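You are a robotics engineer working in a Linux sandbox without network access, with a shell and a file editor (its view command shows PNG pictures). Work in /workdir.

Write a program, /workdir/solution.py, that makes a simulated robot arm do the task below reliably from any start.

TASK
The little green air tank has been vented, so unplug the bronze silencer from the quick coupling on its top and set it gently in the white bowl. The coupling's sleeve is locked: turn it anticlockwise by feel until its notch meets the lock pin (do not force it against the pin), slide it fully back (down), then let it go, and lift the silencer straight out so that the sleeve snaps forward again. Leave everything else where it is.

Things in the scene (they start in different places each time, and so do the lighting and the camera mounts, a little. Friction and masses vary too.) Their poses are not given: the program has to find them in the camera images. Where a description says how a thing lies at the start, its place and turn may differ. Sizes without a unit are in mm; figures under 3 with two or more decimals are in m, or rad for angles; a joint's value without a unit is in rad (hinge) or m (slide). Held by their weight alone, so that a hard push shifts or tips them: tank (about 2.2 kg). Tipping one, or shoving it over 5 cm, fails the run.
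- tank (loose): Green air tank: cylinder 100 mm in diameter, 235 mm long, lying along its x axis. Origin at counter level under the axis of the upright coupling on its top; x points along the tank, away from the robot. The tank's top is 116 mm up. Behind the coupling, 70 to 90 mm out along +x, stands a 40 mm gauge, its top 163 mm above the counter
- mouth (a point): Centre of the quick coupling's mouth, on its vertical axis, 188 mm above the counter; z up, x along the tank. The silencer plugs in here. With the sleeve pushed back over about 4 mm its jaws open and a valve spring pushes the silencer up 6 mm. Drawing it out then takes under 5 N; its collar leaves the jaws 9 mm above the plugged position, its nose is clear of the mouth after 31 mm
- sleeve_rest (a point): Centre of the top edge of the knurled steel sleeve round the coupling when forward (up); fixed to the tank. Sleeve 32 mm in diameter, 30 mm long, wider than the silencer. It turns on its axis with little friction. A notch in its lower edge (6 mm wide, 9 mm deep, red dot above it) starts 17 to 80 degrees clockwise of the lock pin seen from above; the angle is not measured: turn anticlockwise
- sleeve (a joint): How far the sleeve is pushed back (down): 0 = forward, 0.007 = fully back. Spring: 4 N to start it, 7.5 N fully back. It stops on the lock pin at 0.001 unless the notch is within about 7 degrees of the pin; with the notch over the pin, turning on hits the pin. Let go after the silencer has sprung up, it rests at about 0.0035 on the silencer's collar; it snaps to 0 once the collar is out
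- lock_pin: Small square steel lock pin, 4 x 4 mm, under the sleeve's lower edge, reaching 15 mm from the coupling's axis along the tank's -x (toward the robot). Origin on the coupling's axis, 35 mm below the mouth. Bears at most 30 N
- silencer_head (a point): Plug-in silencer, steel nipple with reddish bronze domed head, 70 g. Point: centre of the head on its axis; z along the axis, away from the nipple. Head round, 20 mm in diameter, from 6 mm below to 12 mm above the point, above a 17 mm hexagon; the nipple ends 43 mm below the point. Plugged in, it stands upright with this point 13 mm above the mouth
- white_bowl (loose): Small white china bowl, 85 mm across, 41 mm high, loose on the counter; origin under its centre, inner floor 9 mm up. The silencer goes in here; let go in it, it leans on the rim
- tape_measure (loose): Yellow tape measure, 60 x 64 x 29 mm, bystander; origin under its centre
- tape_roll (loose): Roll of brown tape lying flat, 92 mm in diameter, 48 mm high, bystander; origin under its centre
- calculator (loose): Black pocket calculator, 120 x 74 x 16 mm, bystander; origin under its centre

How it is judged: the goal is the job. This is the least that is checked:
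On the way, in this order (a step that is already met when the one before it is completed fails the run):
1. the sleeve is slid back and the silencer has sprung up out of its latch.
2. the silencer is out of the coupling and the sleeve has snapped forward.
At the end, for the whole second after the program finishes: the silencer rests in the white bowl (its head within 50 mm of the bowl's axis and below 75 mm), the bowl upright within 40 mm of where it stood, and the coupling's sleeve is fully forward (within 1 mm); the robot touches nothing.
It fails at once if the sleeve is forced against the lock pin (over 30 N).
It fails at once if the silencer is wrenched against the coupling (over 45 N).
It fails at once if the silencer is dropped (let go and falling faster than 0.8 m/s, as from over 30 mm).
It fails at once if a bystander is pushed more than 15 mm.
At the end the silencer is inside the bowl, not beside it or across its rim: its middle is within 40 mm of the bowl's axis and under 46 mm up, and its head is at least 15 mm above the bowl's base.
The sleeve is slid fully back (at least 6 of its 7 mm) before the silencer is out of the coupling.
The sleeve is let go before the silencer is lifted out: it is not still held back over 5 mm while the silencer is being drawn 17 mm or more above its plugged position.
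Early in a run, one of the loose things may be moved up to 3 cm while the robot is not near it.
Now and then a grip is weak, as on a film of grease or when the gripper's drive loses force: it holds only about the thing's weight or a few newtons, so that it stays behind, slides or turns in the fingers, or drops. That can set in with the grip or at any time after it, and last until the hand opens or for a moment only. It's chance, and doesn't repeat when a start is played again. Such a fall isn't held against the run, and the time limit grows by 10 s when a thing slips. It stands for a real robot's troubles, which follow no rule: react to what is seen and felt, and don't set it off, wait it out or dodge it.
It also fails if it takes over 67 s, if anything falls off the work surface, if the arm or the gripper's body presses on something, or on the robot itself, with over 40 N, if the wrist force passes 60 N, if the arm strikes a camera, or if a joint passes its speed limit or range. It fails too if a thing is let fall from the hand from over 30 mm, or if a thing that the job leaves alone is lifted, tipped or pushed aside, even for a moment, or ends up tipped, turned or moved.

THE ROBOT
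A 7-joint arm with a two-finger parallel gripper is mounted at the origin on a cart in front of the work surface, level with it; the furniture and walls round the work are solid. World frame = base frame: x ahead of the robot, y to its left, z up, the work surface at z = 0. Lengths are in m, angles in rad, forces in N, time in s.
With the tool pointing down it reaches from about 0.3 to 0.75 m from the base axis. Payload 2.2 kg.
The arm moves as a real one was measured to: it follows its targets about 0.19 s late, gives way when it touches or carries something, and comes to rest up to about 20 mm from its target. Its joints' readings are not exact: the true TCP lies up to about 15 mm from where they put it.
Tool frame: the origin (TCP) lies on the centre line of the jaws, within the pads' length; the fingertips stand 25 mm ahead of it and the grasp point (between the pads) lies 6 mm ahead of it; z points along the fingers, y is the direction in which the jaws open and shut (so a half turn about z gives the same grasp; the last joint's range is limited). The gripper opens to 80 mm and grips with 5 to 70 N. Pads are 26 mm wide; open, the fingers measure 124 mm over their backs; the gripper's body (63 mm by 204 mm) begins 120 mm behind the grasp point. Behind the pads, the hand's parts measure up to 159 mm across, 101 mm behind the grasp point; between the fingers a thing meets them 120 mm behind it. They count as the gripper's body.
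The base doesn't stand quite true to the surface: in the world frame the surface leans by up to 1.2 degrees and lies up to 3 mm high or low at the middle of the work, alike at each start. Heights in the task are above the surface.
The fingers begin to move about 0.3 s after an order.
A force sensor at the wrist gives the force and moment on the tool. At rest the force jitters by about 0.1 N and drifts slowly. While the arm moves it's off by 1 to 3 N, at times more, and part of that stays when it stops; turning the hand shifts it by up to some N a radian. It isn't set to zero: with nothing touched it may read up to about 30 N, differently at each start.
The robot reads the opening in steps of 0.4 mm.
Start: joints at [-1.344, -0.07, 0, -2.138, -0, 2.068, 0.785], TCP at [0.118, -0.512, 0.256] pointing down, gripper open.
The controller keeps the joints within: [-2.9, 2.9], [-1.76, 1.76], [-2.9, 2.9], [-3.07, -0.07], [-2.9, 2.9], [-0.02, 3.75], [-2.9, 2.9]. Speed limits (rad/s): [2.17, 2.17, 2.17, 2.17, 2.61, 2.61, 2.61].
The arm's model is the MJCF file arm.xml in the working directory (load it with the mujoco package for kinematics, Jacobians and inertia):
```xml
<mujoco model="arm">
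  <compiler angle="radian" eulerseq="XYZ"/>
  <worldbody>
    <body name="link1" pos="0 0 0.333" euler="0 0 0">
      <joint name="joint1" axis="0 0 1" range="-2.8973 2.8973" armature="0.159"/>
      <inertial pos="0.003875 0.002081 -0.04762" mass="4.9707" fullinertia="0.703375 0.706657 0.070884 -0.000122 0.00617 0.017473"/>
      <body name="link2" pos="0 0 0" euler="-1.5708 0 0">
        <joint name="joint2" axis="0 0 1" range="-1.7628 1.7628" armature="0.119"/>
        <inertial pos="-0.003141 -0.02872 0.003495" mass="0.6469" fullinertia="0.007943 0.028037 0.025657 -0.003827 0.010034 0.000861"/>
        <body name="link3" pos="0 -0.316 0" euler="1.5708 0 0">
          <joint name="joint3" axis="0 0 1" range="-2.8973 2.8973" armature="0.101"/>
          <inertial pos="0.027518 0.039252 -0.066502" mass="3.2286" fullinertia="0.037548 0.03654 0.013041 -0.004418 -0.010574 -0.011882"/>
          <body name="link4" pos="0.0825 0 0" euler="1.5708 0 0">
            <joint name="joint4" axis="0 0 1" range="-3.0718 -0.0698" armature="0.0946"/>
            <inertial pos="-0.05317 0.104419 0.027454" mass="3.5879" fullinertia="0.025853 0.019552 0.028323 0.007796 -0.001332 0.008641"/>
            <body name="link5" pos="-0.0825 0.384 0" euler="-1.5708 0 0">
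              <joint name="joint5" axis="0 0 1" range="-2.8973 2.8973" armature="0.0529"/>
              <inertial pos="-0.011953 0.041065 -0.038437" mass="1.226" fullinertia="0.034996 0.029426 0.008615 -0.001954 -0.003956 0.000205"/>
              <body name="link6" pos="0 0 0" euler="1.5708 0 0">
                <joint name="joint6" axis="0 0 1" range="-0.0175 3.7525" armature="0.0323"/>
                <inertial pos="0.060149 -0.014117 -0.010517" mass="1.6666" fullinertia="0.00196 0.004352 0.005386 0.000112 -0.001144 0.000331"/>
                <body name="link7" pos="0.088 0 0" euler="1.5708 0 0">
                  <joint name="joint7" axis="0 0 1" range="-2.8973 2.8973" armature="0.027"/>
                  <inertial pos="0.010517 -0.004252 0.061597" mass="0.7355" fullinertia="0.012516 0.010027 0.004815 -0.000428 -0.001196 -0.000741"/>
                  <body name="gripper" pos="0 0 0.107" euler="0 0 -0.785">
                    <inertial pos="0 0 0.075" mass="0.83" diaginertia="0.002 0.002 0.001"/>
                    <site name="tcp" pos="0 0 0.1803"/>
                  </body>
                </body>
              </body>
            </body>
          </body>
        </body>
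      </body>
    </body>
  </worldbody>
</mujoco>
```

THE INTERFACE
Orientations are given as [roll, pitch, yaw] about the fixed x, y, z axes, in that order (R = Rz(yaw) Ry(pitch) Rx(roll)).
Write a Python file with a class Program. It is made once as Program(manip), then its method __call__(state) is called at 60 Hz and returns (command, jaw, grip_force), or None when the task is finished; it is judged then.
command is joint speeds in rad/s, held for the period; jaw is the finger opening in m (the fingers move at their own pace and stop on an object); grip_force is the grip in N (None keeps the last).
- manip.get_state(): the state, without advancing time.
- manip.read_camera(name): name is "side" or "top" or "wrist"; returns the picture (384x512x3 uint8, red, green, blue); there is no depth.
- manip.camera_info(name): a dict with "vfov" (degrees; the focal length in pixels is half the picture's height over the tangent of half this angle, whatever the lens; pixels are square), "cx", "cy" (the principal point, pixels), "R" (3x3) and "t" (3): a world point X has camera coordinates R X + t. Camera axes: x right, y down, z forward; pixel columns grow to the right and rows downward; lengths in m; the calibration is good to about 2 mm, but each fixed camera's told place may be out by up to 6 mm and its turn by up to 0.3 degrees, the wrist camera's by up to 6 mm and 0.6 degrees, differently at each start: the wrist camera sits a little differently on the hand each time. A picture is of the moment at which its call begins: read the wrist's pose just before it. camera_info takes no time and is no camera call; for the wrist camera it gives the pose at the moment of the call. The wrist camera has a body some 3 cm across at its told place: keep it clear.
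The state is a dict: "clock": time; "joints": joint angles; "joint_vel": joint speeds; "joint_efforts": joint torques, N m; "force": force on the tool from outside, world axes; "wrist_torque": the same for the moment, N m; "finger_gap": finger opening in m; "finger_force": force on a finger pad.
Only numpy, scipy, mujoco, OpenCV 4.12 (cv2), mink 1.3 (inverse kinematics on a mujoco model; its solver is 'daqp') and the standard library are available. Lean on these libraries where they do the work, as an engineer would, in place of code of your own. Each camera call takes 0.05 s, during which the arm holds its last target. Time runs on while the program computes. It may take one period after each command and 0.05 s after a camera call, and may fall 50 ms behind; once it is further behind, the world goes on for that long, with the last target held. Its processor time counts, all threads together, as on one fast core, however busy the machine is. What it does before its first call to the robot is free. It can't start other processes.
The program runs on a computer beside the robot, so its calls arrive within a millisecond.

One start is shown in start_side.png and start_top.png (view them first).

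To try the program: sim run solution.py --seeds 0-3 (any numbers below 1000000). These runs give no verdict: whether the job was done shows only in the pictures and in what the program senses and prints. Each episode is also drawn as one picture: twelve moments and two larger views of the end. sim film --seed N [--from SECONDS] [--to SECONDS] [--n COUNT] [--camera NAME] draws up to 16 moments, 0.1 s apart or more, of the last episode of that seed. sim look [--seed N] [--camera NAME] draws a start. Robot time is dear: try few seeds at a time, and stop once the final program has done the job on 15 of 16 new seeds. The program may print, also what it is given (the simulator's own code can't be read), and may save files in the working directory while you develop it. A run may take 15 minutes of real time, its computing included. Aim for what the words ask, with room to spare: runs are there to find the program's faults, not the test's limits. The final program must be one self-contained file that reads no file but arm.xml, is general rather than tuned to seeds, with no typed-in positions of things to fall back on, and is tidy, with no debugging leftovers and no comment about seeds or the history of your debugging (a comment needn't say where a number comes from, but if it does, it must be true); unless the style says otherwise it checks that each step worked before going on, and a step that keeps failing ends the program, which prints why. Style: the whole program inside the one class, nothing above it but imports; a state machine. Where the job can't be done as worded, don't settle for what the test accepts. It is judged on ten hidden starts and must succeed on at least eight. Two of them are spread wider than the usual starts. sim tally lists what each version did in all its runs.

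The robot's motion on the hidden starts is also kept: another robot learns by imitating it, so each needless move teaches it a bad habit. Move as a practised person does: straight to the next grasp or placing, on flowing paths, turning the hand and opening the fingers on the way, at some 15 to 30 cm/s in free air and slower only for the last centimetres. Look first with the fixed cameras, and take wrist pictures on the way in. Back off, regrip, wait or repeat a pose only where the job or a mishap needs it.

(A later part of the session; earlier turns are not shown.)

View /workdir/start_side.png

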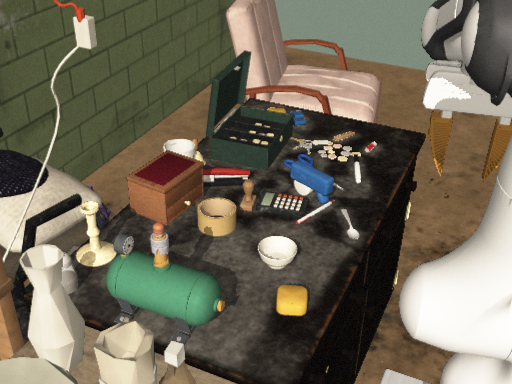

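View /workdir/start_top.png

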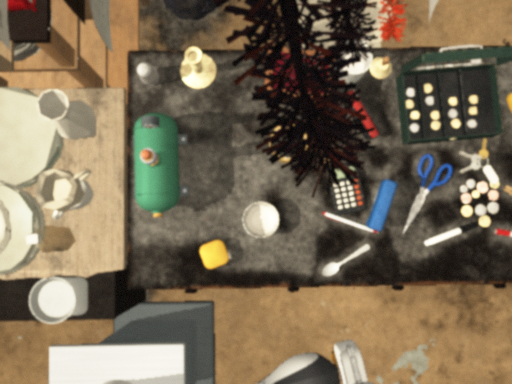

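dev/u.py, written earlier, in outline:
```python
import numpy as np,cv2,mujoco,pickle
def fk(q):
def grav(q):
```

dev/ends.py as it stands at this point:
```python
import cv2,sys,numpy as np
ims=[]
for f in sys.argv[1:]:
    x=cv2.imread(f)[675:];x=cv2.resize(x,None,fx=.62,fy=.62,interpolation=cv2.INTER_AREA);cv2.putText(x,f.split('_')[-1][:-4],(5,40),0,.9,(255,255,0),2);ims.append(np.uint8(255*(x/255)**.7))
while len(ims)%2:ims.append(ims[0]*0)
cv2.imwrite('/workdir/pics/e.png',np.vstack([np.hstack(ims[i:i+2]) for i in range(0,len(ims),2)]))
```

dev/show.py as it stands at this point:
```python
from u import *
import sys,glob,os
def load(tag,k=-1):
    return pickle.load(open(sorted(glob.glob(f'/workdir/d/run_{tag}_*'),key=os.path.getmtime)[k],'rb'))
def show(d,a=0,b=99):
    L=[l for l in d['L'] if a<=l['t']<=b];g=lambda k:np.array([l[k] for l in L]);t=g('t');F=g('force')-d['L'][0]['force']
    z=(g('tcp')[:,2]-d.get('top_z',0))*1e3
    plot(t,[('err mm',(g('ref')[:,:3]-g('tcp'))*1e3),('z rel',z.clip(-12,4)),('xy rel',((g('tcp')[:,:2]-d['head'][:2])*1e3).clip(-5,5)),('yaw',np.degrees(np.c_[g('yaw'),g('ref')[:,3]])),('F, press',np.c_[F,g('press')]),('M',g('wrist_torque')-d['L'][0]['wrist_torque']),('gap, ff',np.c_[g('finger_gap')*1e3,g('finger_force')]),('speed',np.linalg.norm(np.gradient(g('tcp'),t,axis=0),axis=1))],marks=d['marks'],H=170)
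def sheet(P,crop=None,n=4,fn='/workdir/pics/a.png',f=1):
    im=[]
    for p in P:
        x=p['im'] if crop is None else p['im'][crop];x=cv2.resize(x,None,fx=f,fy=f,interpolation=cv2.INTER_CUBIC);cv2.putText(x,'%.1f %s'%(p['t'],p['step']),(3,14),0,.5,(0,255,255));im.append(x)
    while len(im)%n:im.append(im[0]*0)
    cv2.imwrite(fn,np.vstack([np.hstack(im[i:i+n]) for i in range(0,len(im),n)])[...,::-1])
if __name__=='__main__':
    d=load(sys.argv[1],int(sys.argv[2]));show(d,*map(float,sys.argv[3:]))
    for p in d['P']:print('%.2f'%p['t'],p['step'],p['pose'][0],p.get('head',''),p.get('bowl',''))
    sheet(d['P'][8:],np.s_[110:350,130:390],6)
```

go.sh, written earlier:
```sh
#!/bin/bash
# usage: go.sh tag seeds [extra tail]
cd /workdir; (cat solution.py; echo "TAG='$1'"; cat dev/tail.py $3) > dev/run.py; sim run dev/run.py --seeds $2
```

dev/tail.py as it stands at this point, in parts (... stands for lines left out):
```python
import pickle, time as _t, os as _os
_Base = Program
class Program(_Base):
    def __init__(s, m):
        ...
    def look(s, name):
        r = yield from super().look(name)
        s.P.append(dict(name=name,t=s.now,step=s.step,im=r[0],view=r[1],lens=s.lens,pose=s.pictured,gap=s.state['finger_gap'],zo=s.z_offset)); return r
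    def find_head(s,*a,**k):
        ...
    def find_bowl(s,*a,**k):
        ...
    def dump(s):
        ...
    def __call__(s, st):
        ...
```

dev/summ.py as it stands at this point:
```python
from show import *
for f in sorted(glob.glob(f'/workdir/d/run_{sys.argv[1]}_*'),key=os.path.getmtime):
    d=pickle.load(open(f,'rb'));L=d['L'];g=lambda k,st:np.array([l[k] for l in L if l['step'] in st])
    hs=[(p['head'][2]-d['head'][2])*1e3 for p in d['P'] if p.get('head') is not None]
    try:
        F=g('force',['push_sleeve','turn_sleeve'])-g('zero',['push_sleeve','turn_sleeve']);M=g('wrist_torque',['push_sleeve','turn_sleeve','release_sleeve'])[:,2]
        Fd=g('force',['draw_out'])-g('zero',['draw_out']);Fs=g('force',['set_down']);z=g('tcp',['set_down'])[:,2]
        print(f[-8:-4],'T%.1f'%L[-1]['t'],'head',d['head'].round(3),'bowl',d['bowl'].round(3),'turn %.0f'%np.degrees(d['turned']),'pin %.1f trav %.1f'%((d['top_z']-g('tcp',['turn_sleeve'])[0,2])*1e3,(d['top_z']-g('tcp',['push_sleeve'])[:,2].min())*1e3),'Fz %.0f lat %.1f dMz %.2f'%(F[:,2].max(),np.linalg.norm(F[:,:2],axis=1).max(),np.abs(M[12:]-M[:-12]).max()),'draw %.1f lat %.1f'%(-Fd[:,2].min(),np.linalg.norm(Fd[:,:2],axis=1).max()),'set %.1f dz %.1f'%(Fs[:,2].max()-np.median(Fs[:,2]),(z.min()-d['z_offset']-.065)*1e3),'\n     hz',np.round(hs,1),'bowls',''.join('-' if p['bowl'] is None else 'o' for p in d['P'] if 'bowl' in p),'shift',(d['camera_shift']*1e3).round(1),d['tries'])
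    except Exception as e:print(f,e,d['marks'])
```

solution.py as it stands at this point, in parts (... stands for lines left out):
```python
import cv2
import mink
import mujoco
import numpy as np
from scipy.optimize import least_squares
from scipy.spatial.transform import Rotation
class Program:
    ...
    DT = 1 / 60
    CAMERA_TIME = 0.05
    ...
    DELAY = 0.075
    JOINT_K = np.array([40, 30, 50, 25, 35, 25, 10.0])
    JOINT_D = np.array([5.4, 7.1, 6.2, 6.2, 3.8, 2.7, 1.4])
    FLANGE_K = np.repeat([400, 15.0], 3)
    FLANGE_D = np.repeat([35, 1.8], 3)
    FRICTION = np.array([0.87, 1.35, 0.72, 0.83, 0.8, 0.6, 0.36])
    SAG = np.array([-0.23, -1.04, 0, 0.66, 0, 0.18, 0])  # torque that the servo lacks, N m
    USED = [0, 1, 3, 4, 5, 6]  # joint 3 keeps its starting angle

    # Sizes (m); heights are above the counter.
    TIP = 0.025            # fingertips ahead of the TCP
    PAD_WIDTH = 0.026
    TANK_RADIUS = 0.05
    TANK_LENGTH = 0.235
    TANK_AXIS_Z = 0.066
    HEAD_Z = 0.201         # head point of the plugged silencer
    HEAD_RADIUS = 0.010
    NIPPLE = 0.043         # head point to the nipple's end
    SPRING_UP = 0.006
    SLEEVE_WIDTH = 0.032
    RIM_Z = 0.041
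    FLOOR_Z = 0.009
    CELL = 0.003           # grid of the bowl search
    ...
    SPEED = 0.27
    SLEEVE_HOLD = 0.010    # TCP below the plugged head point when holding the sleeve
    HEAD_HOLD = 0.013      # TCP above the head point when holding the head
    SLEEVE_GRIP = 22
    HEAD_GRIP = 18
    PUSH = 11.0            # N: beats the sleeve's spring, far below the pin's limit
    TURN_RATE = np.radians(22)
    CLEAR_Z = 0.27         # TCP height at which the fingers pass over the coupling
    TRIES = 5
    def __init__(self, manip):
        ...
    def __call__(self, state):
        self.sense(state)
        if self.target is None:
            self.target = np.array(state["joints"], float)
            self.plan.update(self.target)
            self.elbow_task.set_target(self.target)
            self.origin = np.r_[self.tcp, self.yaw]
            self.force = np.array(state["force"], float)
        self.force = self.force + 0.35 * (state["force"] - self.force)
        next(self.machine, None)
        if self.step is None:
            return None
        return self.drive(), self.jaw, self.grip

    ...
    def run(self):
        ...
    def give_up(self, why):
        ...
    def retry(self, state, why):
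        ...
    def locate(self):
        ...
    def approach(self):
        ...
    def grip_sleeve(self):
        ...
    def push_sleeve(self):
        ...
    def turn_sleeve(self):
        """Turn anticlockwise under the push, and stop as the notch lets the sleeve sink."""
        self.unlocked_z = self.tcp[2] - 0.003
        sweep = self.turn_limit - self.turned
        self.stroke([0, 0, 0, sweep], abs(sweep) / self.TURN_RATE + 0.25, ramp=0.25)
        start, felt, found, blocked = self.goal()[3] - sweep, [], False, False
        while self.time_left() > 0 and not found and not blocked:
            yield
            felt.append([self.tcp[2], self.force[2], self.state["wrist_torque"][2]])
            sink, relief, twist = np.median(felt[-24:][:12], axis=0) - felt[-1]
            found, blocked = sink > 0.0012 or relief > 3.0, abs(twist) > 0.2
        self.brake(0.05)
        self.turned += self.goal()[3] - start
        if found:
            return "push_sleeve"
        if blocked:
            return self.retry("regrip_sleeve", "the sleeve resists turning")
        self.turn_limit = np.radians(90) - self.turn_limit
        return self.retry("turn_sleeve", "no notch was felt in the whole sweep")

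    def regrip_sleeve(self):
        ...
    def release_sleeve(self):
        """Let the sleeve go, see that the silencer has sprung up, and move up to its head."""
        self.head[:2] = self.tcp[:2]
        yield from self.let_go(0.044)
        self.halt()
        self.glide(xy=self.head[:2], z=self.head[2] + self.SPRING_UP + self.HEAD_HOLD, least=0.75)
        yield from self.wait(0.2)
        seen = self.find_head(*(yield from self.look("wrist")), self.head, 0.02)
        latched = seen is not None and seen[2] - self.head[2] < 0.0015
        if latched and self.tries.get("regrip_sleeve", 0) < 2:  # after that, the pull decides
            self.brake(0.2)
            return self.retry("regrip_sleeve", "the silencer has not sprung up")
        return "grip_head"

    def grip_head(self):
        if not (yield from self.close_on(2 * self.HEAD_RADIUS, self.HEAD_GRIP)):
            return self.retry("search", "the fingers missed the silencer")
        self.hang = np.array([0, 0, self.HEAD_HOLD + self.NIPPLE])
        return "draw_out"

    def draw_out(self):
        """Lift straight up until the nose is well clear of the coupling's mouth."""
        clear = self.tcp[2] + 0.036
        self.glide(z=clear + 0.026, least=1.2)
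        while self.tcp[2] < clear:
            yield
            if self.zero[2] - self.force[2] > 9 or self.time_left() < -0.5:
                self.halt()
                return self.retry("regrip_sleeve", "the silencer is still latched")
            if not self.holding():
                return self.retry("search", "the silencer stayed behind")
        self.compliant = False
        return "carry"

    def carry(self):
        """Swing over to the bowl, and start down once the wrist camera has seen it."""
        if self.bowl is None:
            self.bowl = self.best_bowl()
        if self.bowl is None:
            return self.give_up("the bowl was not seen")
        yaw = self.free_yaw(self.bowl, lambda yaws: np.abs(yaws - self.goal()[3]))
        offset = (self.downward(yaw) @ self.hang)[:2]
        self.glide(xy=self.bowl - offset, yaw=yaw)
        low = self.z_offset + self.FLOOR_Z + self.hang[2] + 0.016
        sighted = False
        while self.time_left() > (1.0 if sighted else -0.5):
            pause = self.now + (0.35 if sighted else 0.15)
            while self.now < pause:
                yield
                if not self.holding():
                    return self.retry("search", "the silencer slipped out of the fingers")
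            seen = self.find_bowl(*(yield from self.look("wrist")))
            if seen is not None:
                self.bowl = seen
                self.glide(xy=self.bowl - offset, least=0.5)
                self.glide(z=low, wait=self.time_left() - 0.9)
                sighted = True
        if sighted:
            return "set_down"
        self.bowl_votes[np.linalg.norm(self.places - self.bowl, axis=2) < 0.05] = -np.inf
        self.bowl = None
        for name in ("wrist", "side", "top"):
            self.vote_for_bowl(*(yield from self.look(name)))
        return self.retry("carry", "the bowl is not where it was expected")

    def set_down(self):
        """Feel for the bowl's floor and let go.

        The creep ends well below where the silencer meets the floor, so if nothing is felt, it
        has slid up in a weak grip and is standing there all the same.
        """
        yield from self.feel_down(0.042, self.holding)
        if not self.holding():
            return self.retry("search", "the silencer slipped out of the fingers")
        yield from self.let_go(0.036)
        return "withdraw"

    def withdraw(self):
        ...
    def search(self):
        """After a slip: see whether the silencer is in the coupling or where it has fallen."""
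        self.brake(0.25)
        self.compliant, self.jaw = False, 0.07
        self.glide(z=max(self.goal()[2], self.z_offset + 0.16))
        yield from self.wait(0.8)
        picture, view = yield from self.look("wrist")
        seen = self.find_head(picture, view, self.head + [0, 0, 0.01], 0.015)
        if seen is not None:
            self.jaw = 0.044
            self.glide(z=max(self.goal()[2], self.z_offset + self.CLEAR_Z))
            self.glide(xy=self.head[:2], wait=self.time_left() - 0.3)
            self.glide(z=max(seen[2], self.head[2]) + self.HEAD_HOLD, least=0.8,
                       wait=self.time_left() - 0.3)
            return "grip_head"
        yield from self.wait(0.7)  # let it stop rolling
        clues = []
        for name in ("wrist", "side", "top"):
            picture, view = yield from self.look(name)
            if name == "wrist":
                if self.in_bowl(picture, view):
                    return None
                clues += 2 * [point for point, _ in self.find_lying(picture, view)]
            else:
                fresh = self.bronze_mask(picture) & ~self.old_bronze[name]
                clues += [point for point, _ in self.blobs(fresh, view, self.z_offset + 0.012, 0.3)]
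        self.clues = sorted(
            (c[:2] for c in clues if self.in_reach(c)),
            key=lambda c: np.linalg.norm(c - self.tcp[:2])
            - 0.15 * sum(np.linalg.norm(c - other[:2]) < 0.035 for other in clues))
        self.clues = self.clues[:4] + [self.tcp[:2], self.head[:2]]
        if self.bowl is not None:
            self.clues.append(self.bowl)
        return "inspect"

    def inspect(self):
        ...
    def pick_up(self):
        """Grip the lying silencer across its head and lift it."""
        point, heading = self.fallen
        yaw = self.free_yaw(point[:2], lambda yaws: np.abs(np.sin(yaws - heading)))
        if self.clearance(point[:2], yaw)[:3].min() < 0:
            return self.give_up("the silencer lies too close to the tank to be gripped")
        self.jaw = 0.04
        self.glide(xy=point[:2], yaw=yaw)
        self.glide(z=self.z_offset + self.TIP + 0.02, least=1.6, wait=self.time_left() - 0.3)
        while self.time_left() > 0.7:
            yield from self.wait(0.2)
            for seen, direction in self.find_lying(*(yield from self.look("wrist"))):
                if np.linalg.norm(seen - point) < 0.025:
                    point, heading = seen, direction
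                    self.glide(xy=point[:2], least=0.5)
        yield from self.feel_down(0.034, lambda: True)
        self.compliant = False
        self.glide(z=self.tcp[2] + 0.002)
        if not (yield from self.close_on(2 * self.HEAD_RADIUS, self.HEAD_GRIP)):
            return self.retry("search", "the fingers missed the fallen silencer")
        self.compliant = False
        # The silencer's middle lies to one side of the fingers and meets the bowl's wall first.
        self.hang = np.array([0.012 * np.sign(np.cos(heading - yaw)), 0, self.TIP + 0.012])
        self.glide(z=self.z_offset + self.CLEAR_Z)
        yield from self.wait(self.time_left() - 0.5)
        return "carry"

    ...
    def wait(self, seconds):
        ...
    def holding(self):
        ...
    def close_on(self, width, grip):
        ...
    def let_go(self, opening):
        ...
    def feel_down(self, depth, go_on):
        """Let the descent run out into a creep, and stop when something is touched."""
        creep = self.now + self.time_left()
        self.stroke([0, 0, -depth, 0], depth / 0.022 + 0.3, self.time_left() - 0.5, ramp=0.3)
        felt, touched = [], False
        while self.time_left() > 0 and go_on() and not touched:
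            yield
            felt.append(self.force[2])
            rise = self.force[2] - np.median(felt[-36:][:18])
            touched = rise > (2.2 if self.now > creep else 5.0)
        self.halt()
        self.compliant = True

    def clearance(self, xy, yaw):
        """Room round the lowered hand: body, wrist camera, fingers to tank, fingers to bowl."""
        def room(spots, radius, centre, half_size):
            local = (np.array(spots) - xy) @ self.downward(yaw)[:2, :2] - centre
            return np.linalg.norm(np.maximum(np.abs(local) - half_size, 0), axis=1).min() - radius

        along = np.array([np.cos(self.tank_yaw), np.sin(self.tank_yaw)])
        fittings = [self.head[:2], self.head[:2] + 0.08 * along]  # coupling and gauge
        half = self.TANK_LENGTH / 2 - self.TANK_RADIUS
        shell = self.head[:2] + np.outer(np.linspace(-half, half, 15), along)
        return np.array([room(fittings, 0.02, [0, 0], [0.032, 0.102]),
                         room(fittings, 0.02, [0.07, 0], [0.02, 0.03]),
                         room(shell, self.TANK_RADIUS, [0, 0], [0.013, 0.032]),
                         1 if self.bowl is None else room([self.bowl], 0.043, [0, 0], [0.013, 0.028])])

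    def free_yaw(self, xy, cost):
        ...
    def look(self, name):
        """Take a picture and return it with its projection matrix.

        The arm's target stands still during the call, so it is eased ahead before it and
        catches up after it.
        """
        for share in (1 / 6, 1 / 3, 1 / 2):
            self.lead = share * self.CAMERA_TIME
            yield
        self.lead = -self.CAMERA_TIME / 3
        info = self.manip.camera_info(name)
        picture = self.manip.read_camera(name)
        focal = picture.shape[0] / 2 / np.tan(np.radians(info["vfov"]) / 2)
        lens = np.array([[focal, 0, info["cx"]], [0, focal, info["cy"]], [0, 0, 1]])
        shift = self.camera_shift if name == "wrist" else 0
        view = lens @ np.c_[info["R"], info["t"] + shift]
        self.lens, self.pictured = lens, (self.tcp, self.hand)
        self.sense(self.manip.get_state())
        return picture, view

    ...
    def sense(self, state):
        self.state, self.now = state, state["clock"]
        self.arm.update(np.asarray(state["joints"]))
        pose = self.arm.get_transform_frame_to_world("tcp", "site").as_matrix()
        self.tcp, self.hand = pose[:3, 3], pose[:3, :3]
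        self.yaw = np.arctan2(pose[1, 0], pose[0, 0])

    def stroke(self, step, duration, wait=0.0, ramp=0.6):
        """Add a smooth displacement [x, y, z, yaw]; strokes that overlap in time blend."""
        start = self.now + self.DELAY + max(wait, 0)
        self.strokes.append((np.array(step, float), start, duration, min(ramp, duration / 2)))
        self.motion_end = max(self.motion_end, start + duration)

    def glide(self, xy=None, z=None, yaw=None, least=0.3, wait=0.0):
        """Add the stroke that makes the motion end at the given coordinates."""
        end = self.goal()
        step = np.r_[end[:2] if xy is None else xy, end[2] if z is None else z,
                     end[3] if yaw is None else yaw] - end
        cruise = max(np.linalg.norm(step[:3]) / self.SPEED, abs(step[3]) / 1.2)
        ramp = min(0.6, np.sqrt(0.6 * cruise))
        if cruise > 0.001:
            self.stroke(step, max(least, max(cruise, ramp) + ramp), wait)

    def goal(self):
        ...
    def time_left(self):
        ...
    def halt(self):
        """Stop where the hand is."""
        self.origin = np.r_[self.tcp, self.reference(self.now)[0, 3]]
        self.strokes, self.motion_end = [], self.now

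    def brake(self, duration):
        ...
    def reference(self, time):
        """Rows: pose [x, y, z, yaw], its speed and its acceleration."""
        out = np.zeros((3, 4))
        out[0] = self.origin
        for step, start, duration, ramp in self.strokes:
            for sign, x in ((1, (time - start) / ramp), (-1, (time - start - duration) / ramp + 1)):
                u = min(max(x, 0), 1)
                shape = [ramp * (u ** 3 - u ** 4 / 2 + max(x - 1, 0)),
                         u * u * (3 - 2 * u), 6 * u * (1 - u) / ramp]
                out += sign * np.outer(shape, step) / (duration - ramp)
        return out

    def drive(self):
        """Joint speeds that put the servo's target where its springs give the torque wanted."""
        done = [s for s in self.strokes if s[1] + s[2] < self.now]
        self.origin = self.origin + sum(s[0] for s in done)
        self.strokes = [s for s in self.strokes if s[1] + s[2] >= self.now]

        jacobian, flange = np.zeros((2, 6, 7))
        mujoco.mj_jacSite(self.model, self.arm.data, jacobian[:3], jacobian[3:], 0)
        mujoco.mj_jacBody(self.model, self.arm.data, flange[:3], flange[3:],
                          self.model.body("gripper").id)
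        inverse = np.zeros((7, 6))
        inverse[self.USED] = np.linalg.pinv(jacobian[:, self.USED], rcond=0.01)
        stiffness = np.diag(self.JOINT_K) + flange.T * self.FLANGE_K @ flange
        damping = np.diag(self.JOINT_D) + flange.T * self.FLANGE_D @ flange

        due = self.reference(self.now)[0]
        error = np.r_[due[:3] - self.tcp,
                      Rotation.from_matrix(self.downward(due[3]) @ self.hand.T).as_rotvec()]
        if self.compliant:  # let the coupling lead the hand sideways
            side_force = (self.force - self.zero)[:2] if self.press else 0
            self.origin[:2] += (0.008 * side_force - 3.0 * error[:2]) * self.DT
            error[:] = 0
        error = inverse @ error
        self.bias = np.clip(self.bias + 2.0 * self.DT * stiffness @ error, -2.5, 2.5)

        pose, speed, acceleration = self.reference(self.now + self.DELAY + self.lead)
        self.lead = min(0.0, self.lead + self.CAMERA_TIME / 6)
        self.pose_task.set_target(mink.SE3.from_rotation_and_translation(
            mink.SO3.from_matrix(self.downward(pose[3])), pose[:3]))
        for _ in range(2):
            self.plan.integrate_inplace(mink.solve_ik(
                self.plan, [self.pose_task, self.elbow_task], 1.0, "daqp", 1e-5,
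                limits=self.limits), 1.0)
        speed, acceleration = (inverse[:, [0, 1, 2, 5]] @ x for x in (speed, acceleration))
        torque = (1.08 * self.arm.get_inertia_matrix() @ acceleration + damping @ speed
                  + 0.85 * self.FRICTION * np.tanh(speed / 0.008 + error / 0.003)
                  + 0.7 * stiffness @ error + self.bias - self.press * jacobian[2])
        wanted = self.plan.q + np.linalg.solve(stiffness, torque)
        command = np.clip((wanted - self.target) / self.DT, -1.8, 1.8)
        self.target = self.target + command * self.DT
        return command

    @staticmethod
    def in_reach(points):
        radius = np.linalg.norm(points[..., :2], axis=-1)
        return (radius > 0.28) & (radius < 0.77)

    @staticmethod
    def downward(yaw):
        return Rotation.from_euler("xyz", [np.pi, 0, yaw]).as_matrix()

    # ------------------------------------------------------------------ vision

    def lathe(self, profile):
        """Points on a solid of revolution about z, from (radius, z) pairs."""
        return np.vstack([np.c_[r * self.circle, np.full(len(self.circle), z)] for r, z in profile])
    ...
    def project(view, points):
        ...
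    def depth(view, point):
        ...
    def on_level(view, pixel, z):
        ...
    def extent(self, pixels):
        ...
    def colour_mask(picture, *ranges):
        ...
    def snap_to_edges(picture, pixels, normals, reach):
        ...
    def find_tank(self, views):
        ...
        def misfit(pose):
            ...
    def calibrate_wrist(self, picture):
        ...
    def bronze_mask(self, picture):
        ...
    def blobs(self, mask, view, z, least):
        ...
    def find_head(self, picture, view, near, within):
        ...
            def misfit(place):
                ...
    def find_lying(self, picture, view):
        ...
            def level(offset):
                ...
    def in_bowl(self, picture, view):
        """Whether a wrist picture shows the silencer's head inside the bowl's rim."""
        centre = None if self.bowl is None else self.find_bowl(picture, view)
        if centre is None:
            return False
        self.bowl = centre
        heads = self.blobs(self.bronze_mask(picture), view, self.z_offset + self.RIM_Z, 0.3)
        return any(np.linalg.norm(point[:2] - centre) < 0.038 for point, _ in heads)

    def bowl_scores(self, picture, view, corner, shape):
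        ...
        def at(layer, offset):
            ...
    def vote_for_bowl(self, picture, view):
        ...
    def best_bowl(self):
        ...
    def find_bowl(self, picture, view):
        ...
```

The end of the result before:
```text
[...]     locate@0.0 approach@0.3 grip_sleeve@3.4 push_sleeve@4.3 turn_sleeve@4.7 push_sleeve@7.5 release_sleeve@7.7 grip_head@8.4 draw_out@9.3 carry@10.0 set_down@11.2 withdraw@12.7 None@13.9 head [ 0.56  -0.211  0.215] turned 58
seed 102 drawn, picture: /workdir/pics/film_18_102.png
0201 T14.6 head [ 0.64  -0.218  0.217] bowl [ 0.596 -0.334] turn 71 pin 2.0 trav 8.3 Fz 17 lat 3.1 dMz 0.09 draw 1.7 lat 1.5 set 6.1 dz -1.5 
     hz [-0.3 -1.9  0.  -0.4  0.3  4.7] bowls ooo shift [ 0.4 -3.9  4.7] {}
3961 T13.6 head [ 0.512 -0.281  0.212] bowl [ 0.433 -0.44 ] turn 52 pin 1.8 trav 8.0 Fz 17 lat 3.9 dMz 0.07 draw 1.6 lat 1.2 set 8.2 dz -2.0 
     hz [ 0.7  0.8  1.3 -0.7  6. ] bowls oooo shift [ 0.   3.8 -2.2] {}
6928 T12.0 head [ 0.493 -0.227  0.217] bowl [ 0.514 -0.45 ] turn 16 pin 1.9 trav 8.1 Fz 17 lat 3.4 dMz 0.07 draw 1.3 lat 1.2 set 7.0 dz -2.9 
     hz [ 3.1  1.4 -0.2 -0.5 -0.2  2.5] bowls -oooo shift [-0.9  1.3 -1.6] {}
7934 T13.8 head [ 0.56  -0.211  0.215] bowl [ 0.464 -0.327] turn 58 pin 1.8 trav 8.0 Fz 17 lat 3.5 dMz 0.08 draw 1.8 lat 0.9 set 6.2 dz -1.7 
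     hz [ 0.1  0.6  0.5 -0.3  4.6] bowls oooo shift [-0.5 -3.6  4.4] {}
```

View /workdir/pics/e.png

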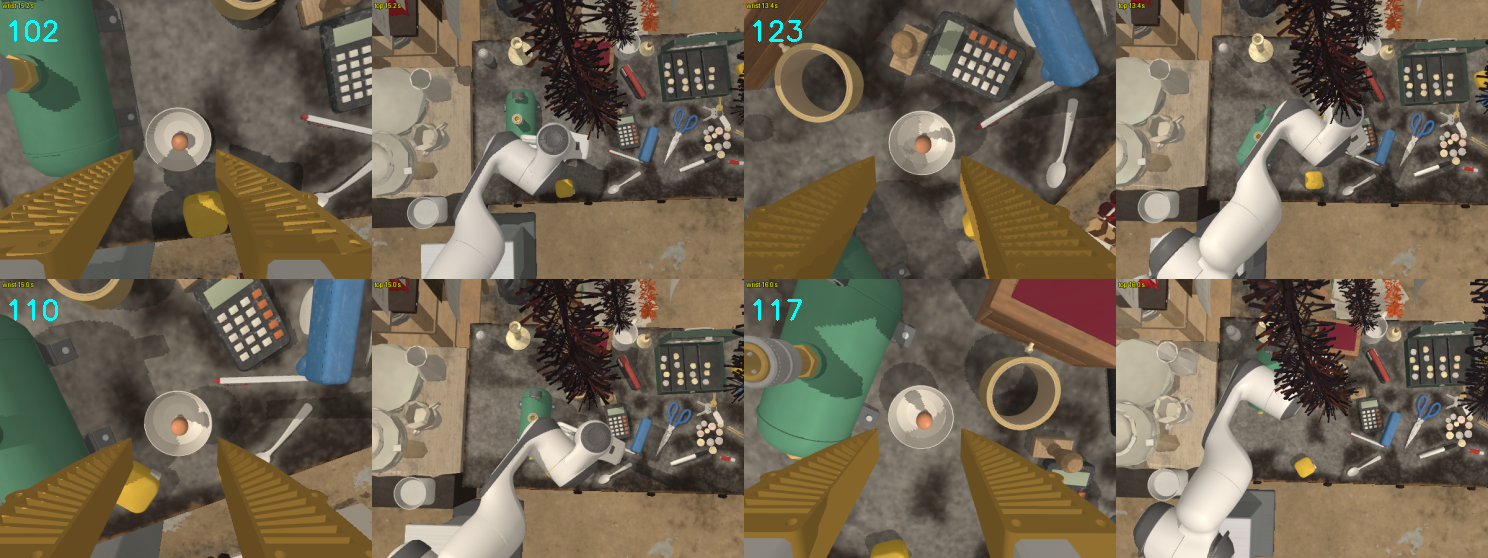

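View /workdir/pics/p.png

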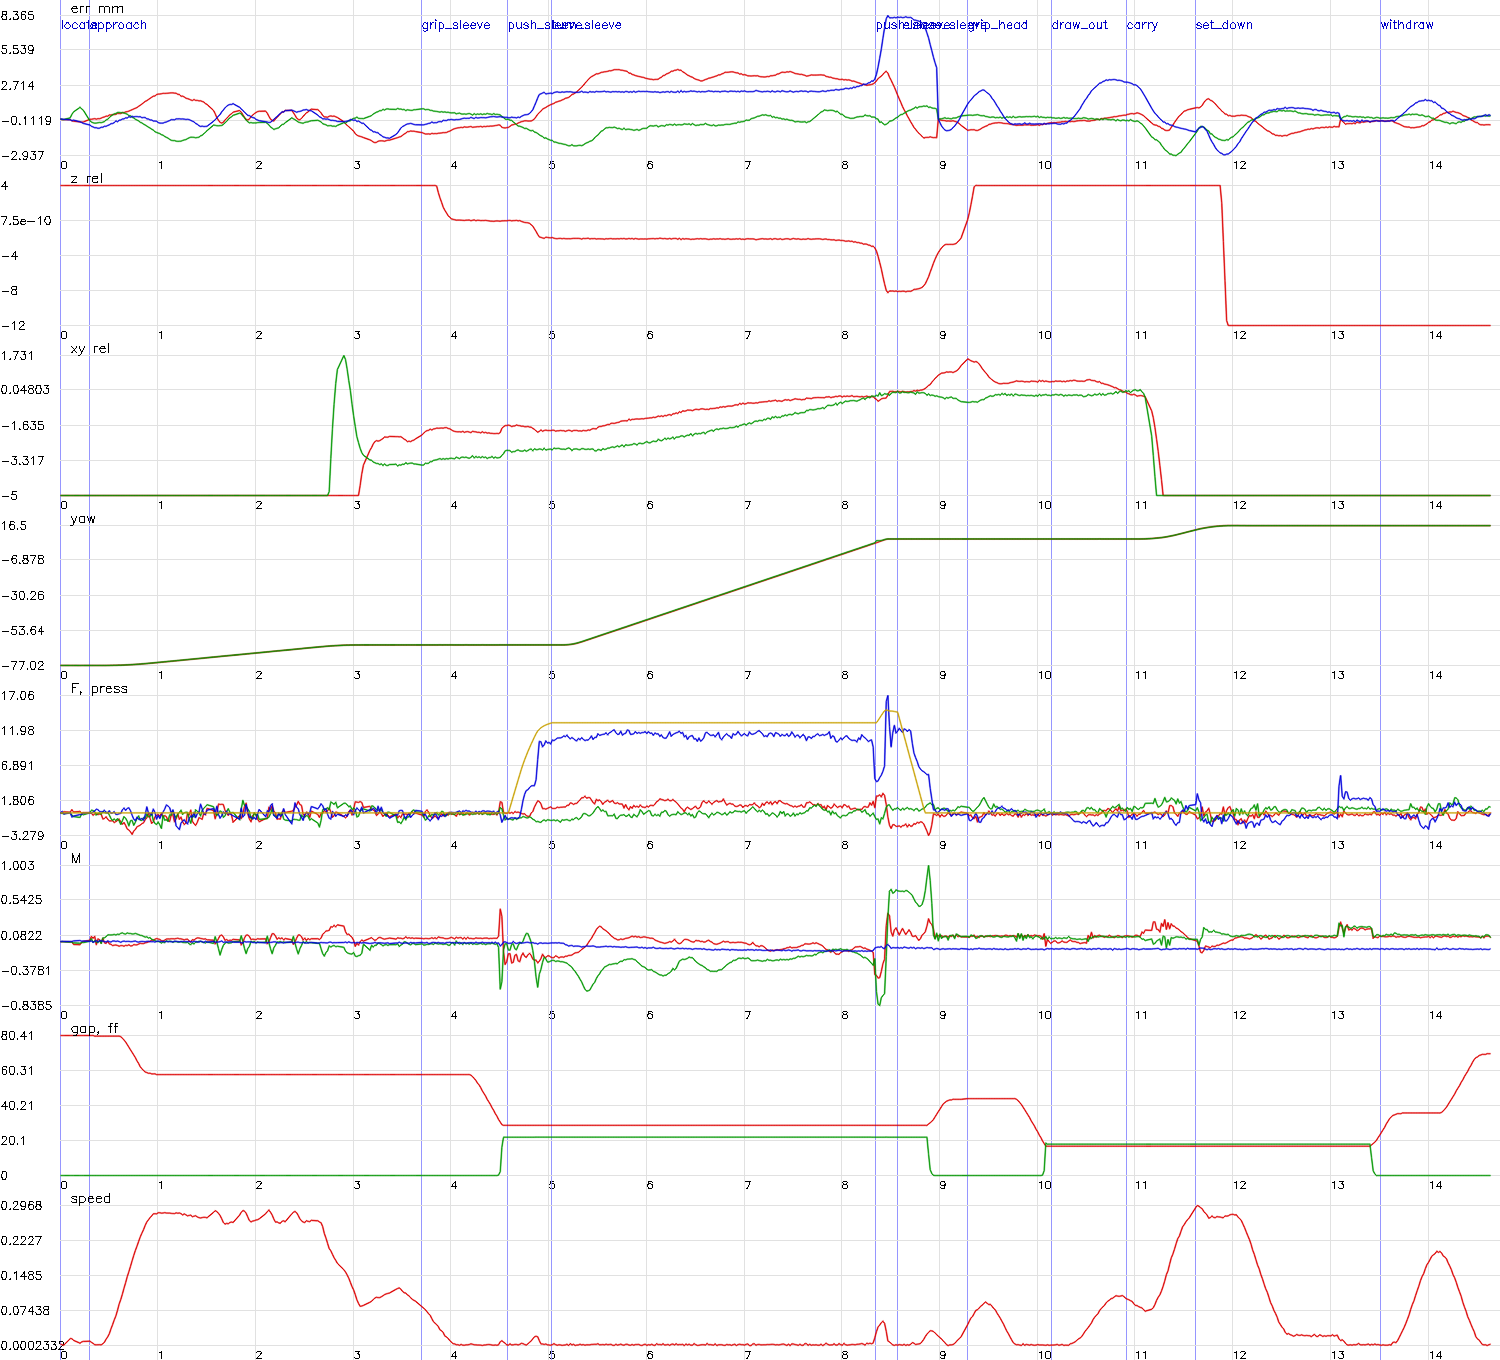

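```bash
cd /workdir; cat > dev/ed6.py <<'E'
s=open('solution.py').read()
def rep(a,b,n=1):
    global s
    assert s.count(a)==n,(a,s.count(a))
    s=s.replace(a,b)
rep("    USED = [0, 1, 3, 4, 5, 6]  # joint 3 keeps its starting angle\n","    PLANNED = [0, 1, 3, 4, 5, 6]  # planned motion leaves joint 3 at its starting angle\n")
rep("    TRIES = 5\n","    LEAN = np.radians(19)  # set down like this, the silencer settles against the rim\n    TRIES = 5\n")
rep("self.origin = np.r_[self.tcp, self.yaw]","self.origin = np.r_[self.tcp, np.arctan2(self.hand[1, 0], self.hand[0, 0]), 0]")
rep("        self.yaw = np.arctan2(pose[1, 0], pose[0, 0])\n","")
rep("self.lens, self.pictured = lens, (self.tcp, self.hand)","self.lens = lens")
rep("self.stroke([0, 0, 0, sweep],","self.stroke([0, 0, 0, sweep, 0],")
rep("[0, 0, -depth, 0]","[0, 0, -depth, 0, 0]")
rep("[x, y, z, yaw]; strokes","[x, y, z, yaw, lean]; strokes")
rep("Rows: pose [x, y, z, yaw],","Rows: pose [x, y, z, yaw, lean],")
rep("np.zeros((3, 4))","np.zeros((3, 5))")
rep("self.reference(self.now)[0, 3]]","self.reference(self.now)[0, 3:]]")
rep("yaw=None, least=0.3","yaw=None, lean=None, least=0.3")
rep('''        step = np.r_[end[:2] if xy is None else xy, end[2] if z is None else z,
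                     end[3] if yaw is None else yaw] - end
        cruise = max(np.linalg.norm(step[:3]) / self.SPEED, abs(step[3]) / 1.2)
''','''        step = np.r_[end[:2] if xy is None else xy, end[2] if z is None else z,
                     end[3] if yaw is None else yaw, end[4] if lean is None else lean] - end
        cruise = max(np.linalg.norm(step[:3]) / self.SPEED, abs(step[3]) / 1.2, abs(step[4]) / 0.5)
''')
rep('''        inverse = np.zeros((7, 6))
        inverse[self.USED] = np.linalg.pinv(jacobian[:, self.USED], rcond=0.01)
''','')
rep("self.downward(due[3]) @ self.hand.T","self.attitude(due[:2], *due[3:]) @ self.hand.T")
rep("        error = inverse @ error\n","        error = np.linalg.pinv(jacobian, rcond=0.01) @ error\n")
rep("self.downward(pose[3])","self.attitude(pose[:2], *pose[3:])")
rep('''        speed, acceleration = (inverse[:, [0, 1, 2, 5]] @ x for x in (speed, acceleration))
''','''        twist = np.zeros((6, 5))  # from the pose's rates to the tool's
        twist[[0, 1, 2, 5], [0, 1, 2, 3]], twist[3:, 4] = 1, self.lean_axis(pose[:2])
        to_joints = np.zeros((7, 5))
        to_joints[self.PLANNED] = np.linalg.pinv(jacobian[:, self.PLANNED], rcond=0.01) @ twist
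        speed, acceleration = to_joints @ speed, to_joints @ acceleration
''')
rep('''    def downward(yaw):
        return Rotation.from_euler("xyz", [np.pi, 0, yaw]).as_matrix()
''','''    def lean_axis(xy):
        return np.array([-xy[1], xy[0], 0]) / np.linalg.norm(xy)

    def attitude(self, xy, yaw, lean):
        """The hand pointing down, turned by yaw, with the wrist leaning away from the base."""
        return (Rotation.from_rotvec(lean * self.lean_axis(xy))
                * Rotation.from_euler("xyz", [np.pi, 0, yaw])).as_matrix()
''')
a=s.index("    def clearance(");b=s.index("    def look(")
s=s[:a]+'''    def clearance(self, xy, yaw, lean):
        """Room round the lowered hand: body, wrist camera, fingers to tank, fingers to bowl."""
        attitude = self.attitude(xy, yaw, lean)
        axes = np.array([[np.cos(yaw), np.sin(yaw)], [-np.sin(yaw), np.cos(yaw)]])

        def room(spots, radius, part, half_size):
            local = (np.array(spots) - xy - (attitude @ part)[:2]) @ axes.T
            return np.linalg.norm(np.maximum(np.abs(local) - half_size, 0), axis=1).min() - radius

        along = np.array([np.cos(self.tank_yaw), np.sin(self.tank_yaw)])
        fittings = [self.head[:2], self.head[:2] + 0.08 * along]  # coupling and gauge
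        half = self.TANK_LENGTH / 2 - self.TANK_RADIUS
        shell = self.head[:2] + np.outer(np.linspace(-half, half, 15), along)
        bowl = [self.bowl] if self.bowl is not None else [[np.inf, 0]]
        return np.array([room(fittings, 0.02, [0, 0, -0.125], [0.032, 0.102]),
                         room(fittings, 0.02, [0.07, 0, -0.16], [0.02, 0.03]),
                         room(shell, self.TANK_RADIUS, [0, 0, 0], [0.013, 0.032]),
                         1 if self.bowl is None else room([self.bowl], 0.043, [0, 0, 0], [0.013, 0.028])])

    def free_yaw(self, xy, lean, cost):
        """The cheapest yaw at which the hand can go down at xy with room to spare."""
        yaws = np.r_[self.goal()[3], np.arctan2(xy[1], xy[0]) + np.linspace(-1.8, 1.8, 25)]
        tight = np.maximum([0.03, 0.02, 0.01, 0.003]
                           - np.array([self.clearance(xy, yaw, lean) for yaw in yaws]), 0)
        return yaws[np.argmin(cost(yaws) + 0.03 * np.abs(yaws - yaws[0]) + 60 * tight.sum(axis=1))]

'''.replace("        bowl = [self.bowl] if self.bowl is not None else [[np.inf, 0]]\n","")+s[b:]
rep('''        yaw = self.free_yaw(self.bowl, lambda yaws: np.abs(yaws - self.goal()[3]))
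        offset = (self.downward(yaw) @ self.hang)[:2]
        self.glide(xy=self.bowl - offset, yaw=yaw)
        low = self.z_offset + self.FLOOR_Z + self.hang[2] + 0.016
''','''        for lean in (self.lean, 0.0):  # upright if the tank leaves no room to lean
            place = self.bowl - (self.attitude(self.bowl, 0, lean) @ [0, 0, self.hang[2]])[:2]
            yaw = self.free_yaw(place, lean, lambda yaws: np.abs(yaws - self.goal()[3]))
            if self.clearance(place, yaw, lean)[:2].min() > 0.015:
                break
        offset = self.attitude(self.bowl, yaw, lean) @ self.hang
        self.touch_z = self.z_offset + self.FLOOR_Z - offset[2]
        self.glide(xy=self.bowl - offset[:2], yaw=yaw)
''')
rep('''                self.glide(xy=self.bowl - offset, least=0.5)
                self.glide(z=low, wait=self.time_left() - 0.9)
''','''                self.glide(xy=self.bowl - offset[:2], least=0.5)
                self.glide(z=self.touch_z + 0.015, lean=lean, wait=self.time_left() - 0.9)
''')
rep('''        self.hang = np.array([0, 0, self.HEAD_HOLD + self.NIPPLE])
''','''        # hang: in the tool frame, the point that is to come down on the middle of the bowl's floor
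        self.hang, self.lean = np.array([0, 0, self.HEAD_HOLD + self.NIPPLE]), self.LEAN
''')
rep('''0, self.TIP + 0.012])
''','''0, self.TIP + 0.012])
        self.lean = 0.0
''')
rep("yaw = self.free_yaw(point[:2], lambda","yaw = self.free_yaw(point[:2], 0, lambda")
rep("self.clearance(point[:2], yaw)[:3]","self.clearance(point[:2], yaw, 0)[:3]")
rep("self.glide(z=max(self.goal()[2], self.z_offset + 0.16))\n        yield from self.wait(0.8)","self.glide(z=max(self.goal()[2], self.z_offset + 0.16), lean=0)\n        yield from self.wait(max(0.8, self.time_left()))")
rep("max(seen[2], self.head[2]) + self.HEAD_HOLD","max(seen[2], self.head[2] + 0.004) + self.HEAD_HOLD")
rep('''        yield from self.let_go(0.036)
''','''        if self.tcp[2] > self.touch_z + 0.022:
            self.compliant = False
            self.glide(z=self.z_offset + self.CLEAR_Z, lean=0)
            yield from self.wait(self.time_left())
            return self.retry("carry", "something was touched above the bowl's floor")
        yield from self.let_go(0.036)
''')
a=s.index("        creep = self.now + self.time_left()");b=s.index("        self.halt()\n        self.compliant = True")
s=s[:a]+'''        self.stroke([0, 0, -depth, 0, 0], depth / 0.02 + 0.3, self.time_left() - 0.5, ramp=0.3)
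        forces, heights, touched = [self.force[2]], [np.inf] * 2, False
        while self.time_left() > 0 and go_on() and not touched:
            yield
            forces.append(self.force[2])
            heights.append(self.tcp[2])
            rise = forces[-1] - np.median(forces[-36:][:18])
            stalled = heights[-3] - heights[-1] < -self.reference(self.now)[1, 2] * self.DT
            touched = rise > 10 or (rise > 2 and stalled)  # stalled: under half the planned speed
'''+s[b:]
rep('''        self.head[:2] = self.tcp[:2]
''','''        self.head[:2] = self.tcp[:2]
        full_stroke = 0.007 < self.top_z - self.tcp[2] < 0.009  # 7 mm, and the pads' give
''')
a=s.index("        yield from self.wait(0.2)\n        seen = self.find_head(*(yield");b=s.index('        return "grip_head"\n\n    def grip_head')
s=s[:a]+'''        if not full_stroke and self.tries.get("regrip_sleeve", 0) < 3:  # after that, the pull decides
            seen = self.find_head(*(yield from self.look("wrist")), self.head, 0.02)
            if seen is not None and seen[2] - self.head[2] < 0.002:
                self.brake(0.2)
                return self.retry("regrip_sleeve", "the silencer has not sprung up")
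'''+s[b:]
rep('"""Let the sleeve go, see that the silencer has sprung up, and move up to its head."""','"""Let the sleeve go and move up to the head; if the stroke felt odd, see that it rose."""')
rep('''        centre = None if self.bowl is None else self.find_bowl(picture, view)
        if centre is None:
            return False
        self.bowl = centre
''','''        if self.bowl is None:
            return False
        centre = self.find_bowl(picture, view)
        if centre is not None:
            self.bowl = centre
''')
rep("point[:2] - centre) < 0.038","point[:2] - self.bowl) < 0.042")
open('solution.py','w').write(s)
t=open('dev/tail.py').read()
t=t.replace("pose=s.pictured","pose=(s.tcp,s.hand)").replace("yaw=s.yaw","yaw=np.arctan2(s.hand[1,0],s.hand[0,0])")
open('dev/tail.py','w').write(t)
E
python dev/ed6.py; sed -i "s/(z.min()-d\['z_offset'\]-.065)/(z.min()-d['touch_z'])/" dev/summ.py
cat > dev/tri.py <<'E'
from u import *
d=pickle.load(open('d/snap3.pkl','rb'))
def Pm(i):
    f=192/np.tan(np.radians(i['vfov'])/2);return np.array([[f,0,i['cx']],[0,f,i['cy']],[0,0,1]])@np.c_[i['R'],i['t']]
for n,a,b in [('candle',(84,210),(202,65)),('vase',(37,257),(59,99))]:
    X=cv2.triangulatePoints(Pm(d['side_i']),Pm(d['top_i']),np.array(a,float),np.array(b,float)).ravel();print(n,X[:3]/X[3])
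E
python dev/tri.py; dev/go.sh f 9-11| grep -v -e 'printed'; python dev/summ.py f; python dev/ends.py $(ls -t pics/film_* | head -3); python dev/show.py f 0 >/dev/null
```

View /workdir/pics/e.png

View /workdir/pics/p.png

```text
candle [ 0.8077 -0.2038  0.1161]
vase [0.6885 0.0692 0.2362]
seed 9: ran (15.23 s)
  peaks (forces smoothed over 0.04 s; joint_speed as a share of its limit): {'wrist_N': 12.43, 'joint_speed': 0.48}
    locate@0.0 approach@0.3 grip_sleeve@3.5 push_sleeve@4.4 turn_sleeve@4.9 push_sleeve@7.0 release_sleeve@7.2 grip_head@7.6 draw_out@8.8 carry@9.6 set_down@10.7 withdraw@12.8 None@13.9 head [ 0.543 -0.155  0.216] turned 44
seed 10: ran (15.02 s)
  peaks (forces smoothed over 0.04 s; joint_speed as a share of its limit): {'wrist_N': 12.76, 'joint_speed': 0.31}
    locate@0.0 approach@0.3 grip_sleeve@3.4 push_sleeve@4.2 turn_sleeve@4.7 push_sleeve@6.8 release_sleeve@7.0 grip_head@7.5 draw_out@8.6 carry@9.4 set_down@10.5 withdraw@12.5 None@13.7 head [ 0.495 -0.154  0.216] turned 44
seed 11: ran (15.25 s)
  peaks (forces smoothed over 0.04 s; joint_speed as a share of its limit): {'wrist_N': 13.67, 'joint_speed': 0.44}
    locate@0.0 approach@0.3 grip_sleeve@3.0 push_sleeve@3.9 turn_sleeve@4.5 push_sleeve@7.0 release_sleeve@7.2 grip_head@7.6 draw_out@8.8 carry@9.6 set_down@10.7 withdraw@12.8 None@13.9 head [ 0.395 -0.181  0.216] turned 54
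seed 9 drawn, picture: /workdir/pics/film_21_9.png
seed 10 drawn, picture: /workdir/pics/film_21_10.png
seed 11 drawn, picture: /workdir/pics/film_21_11.png
3 run
4554 T13.7 head [ 0.495 -0.154  0.216] bowl [ 0.379 -0.349] turn 44 pin 1.9 trav 8.0 Fz 16 lat 3.5 dMz 0.13 draw 2.1 lat 1.4 set 2.9 dz -4.2 
     hz [ 3.  -0.9  0.8 -0.5] bowls oooo shift [-4.3  2.6  4.5] {}
4849 T13.9 head [ 0.395 -0.181  0.216] bowl [ 0.462 -0.37 ] turn 54 pin 1.8 trav 7.9 Fz 17 lat 4.1 dMz 0.10 draw 1.6 lat 1.2 set 3.9 dz -5.1 
     hz [ 4.9  1.1  1.  -1.1] bowls oooo shift [2.2 4.1 3. ] {}
1252 T13.9 head [ 0.543 -0.155  0.216] bowl [ 0.578 -0.366] turn 44 pin 1.9 trav 8.0 Fz 17 lat 2.9 dMz 0.10 draw 1.8 lat 1.0 set 7.0 dz -4.6 
     hz [ 0.4 -1.5 -2.5 -0.6  0.5] bowls oooo shift [ 2.4  0.2 -1.6] {}
```

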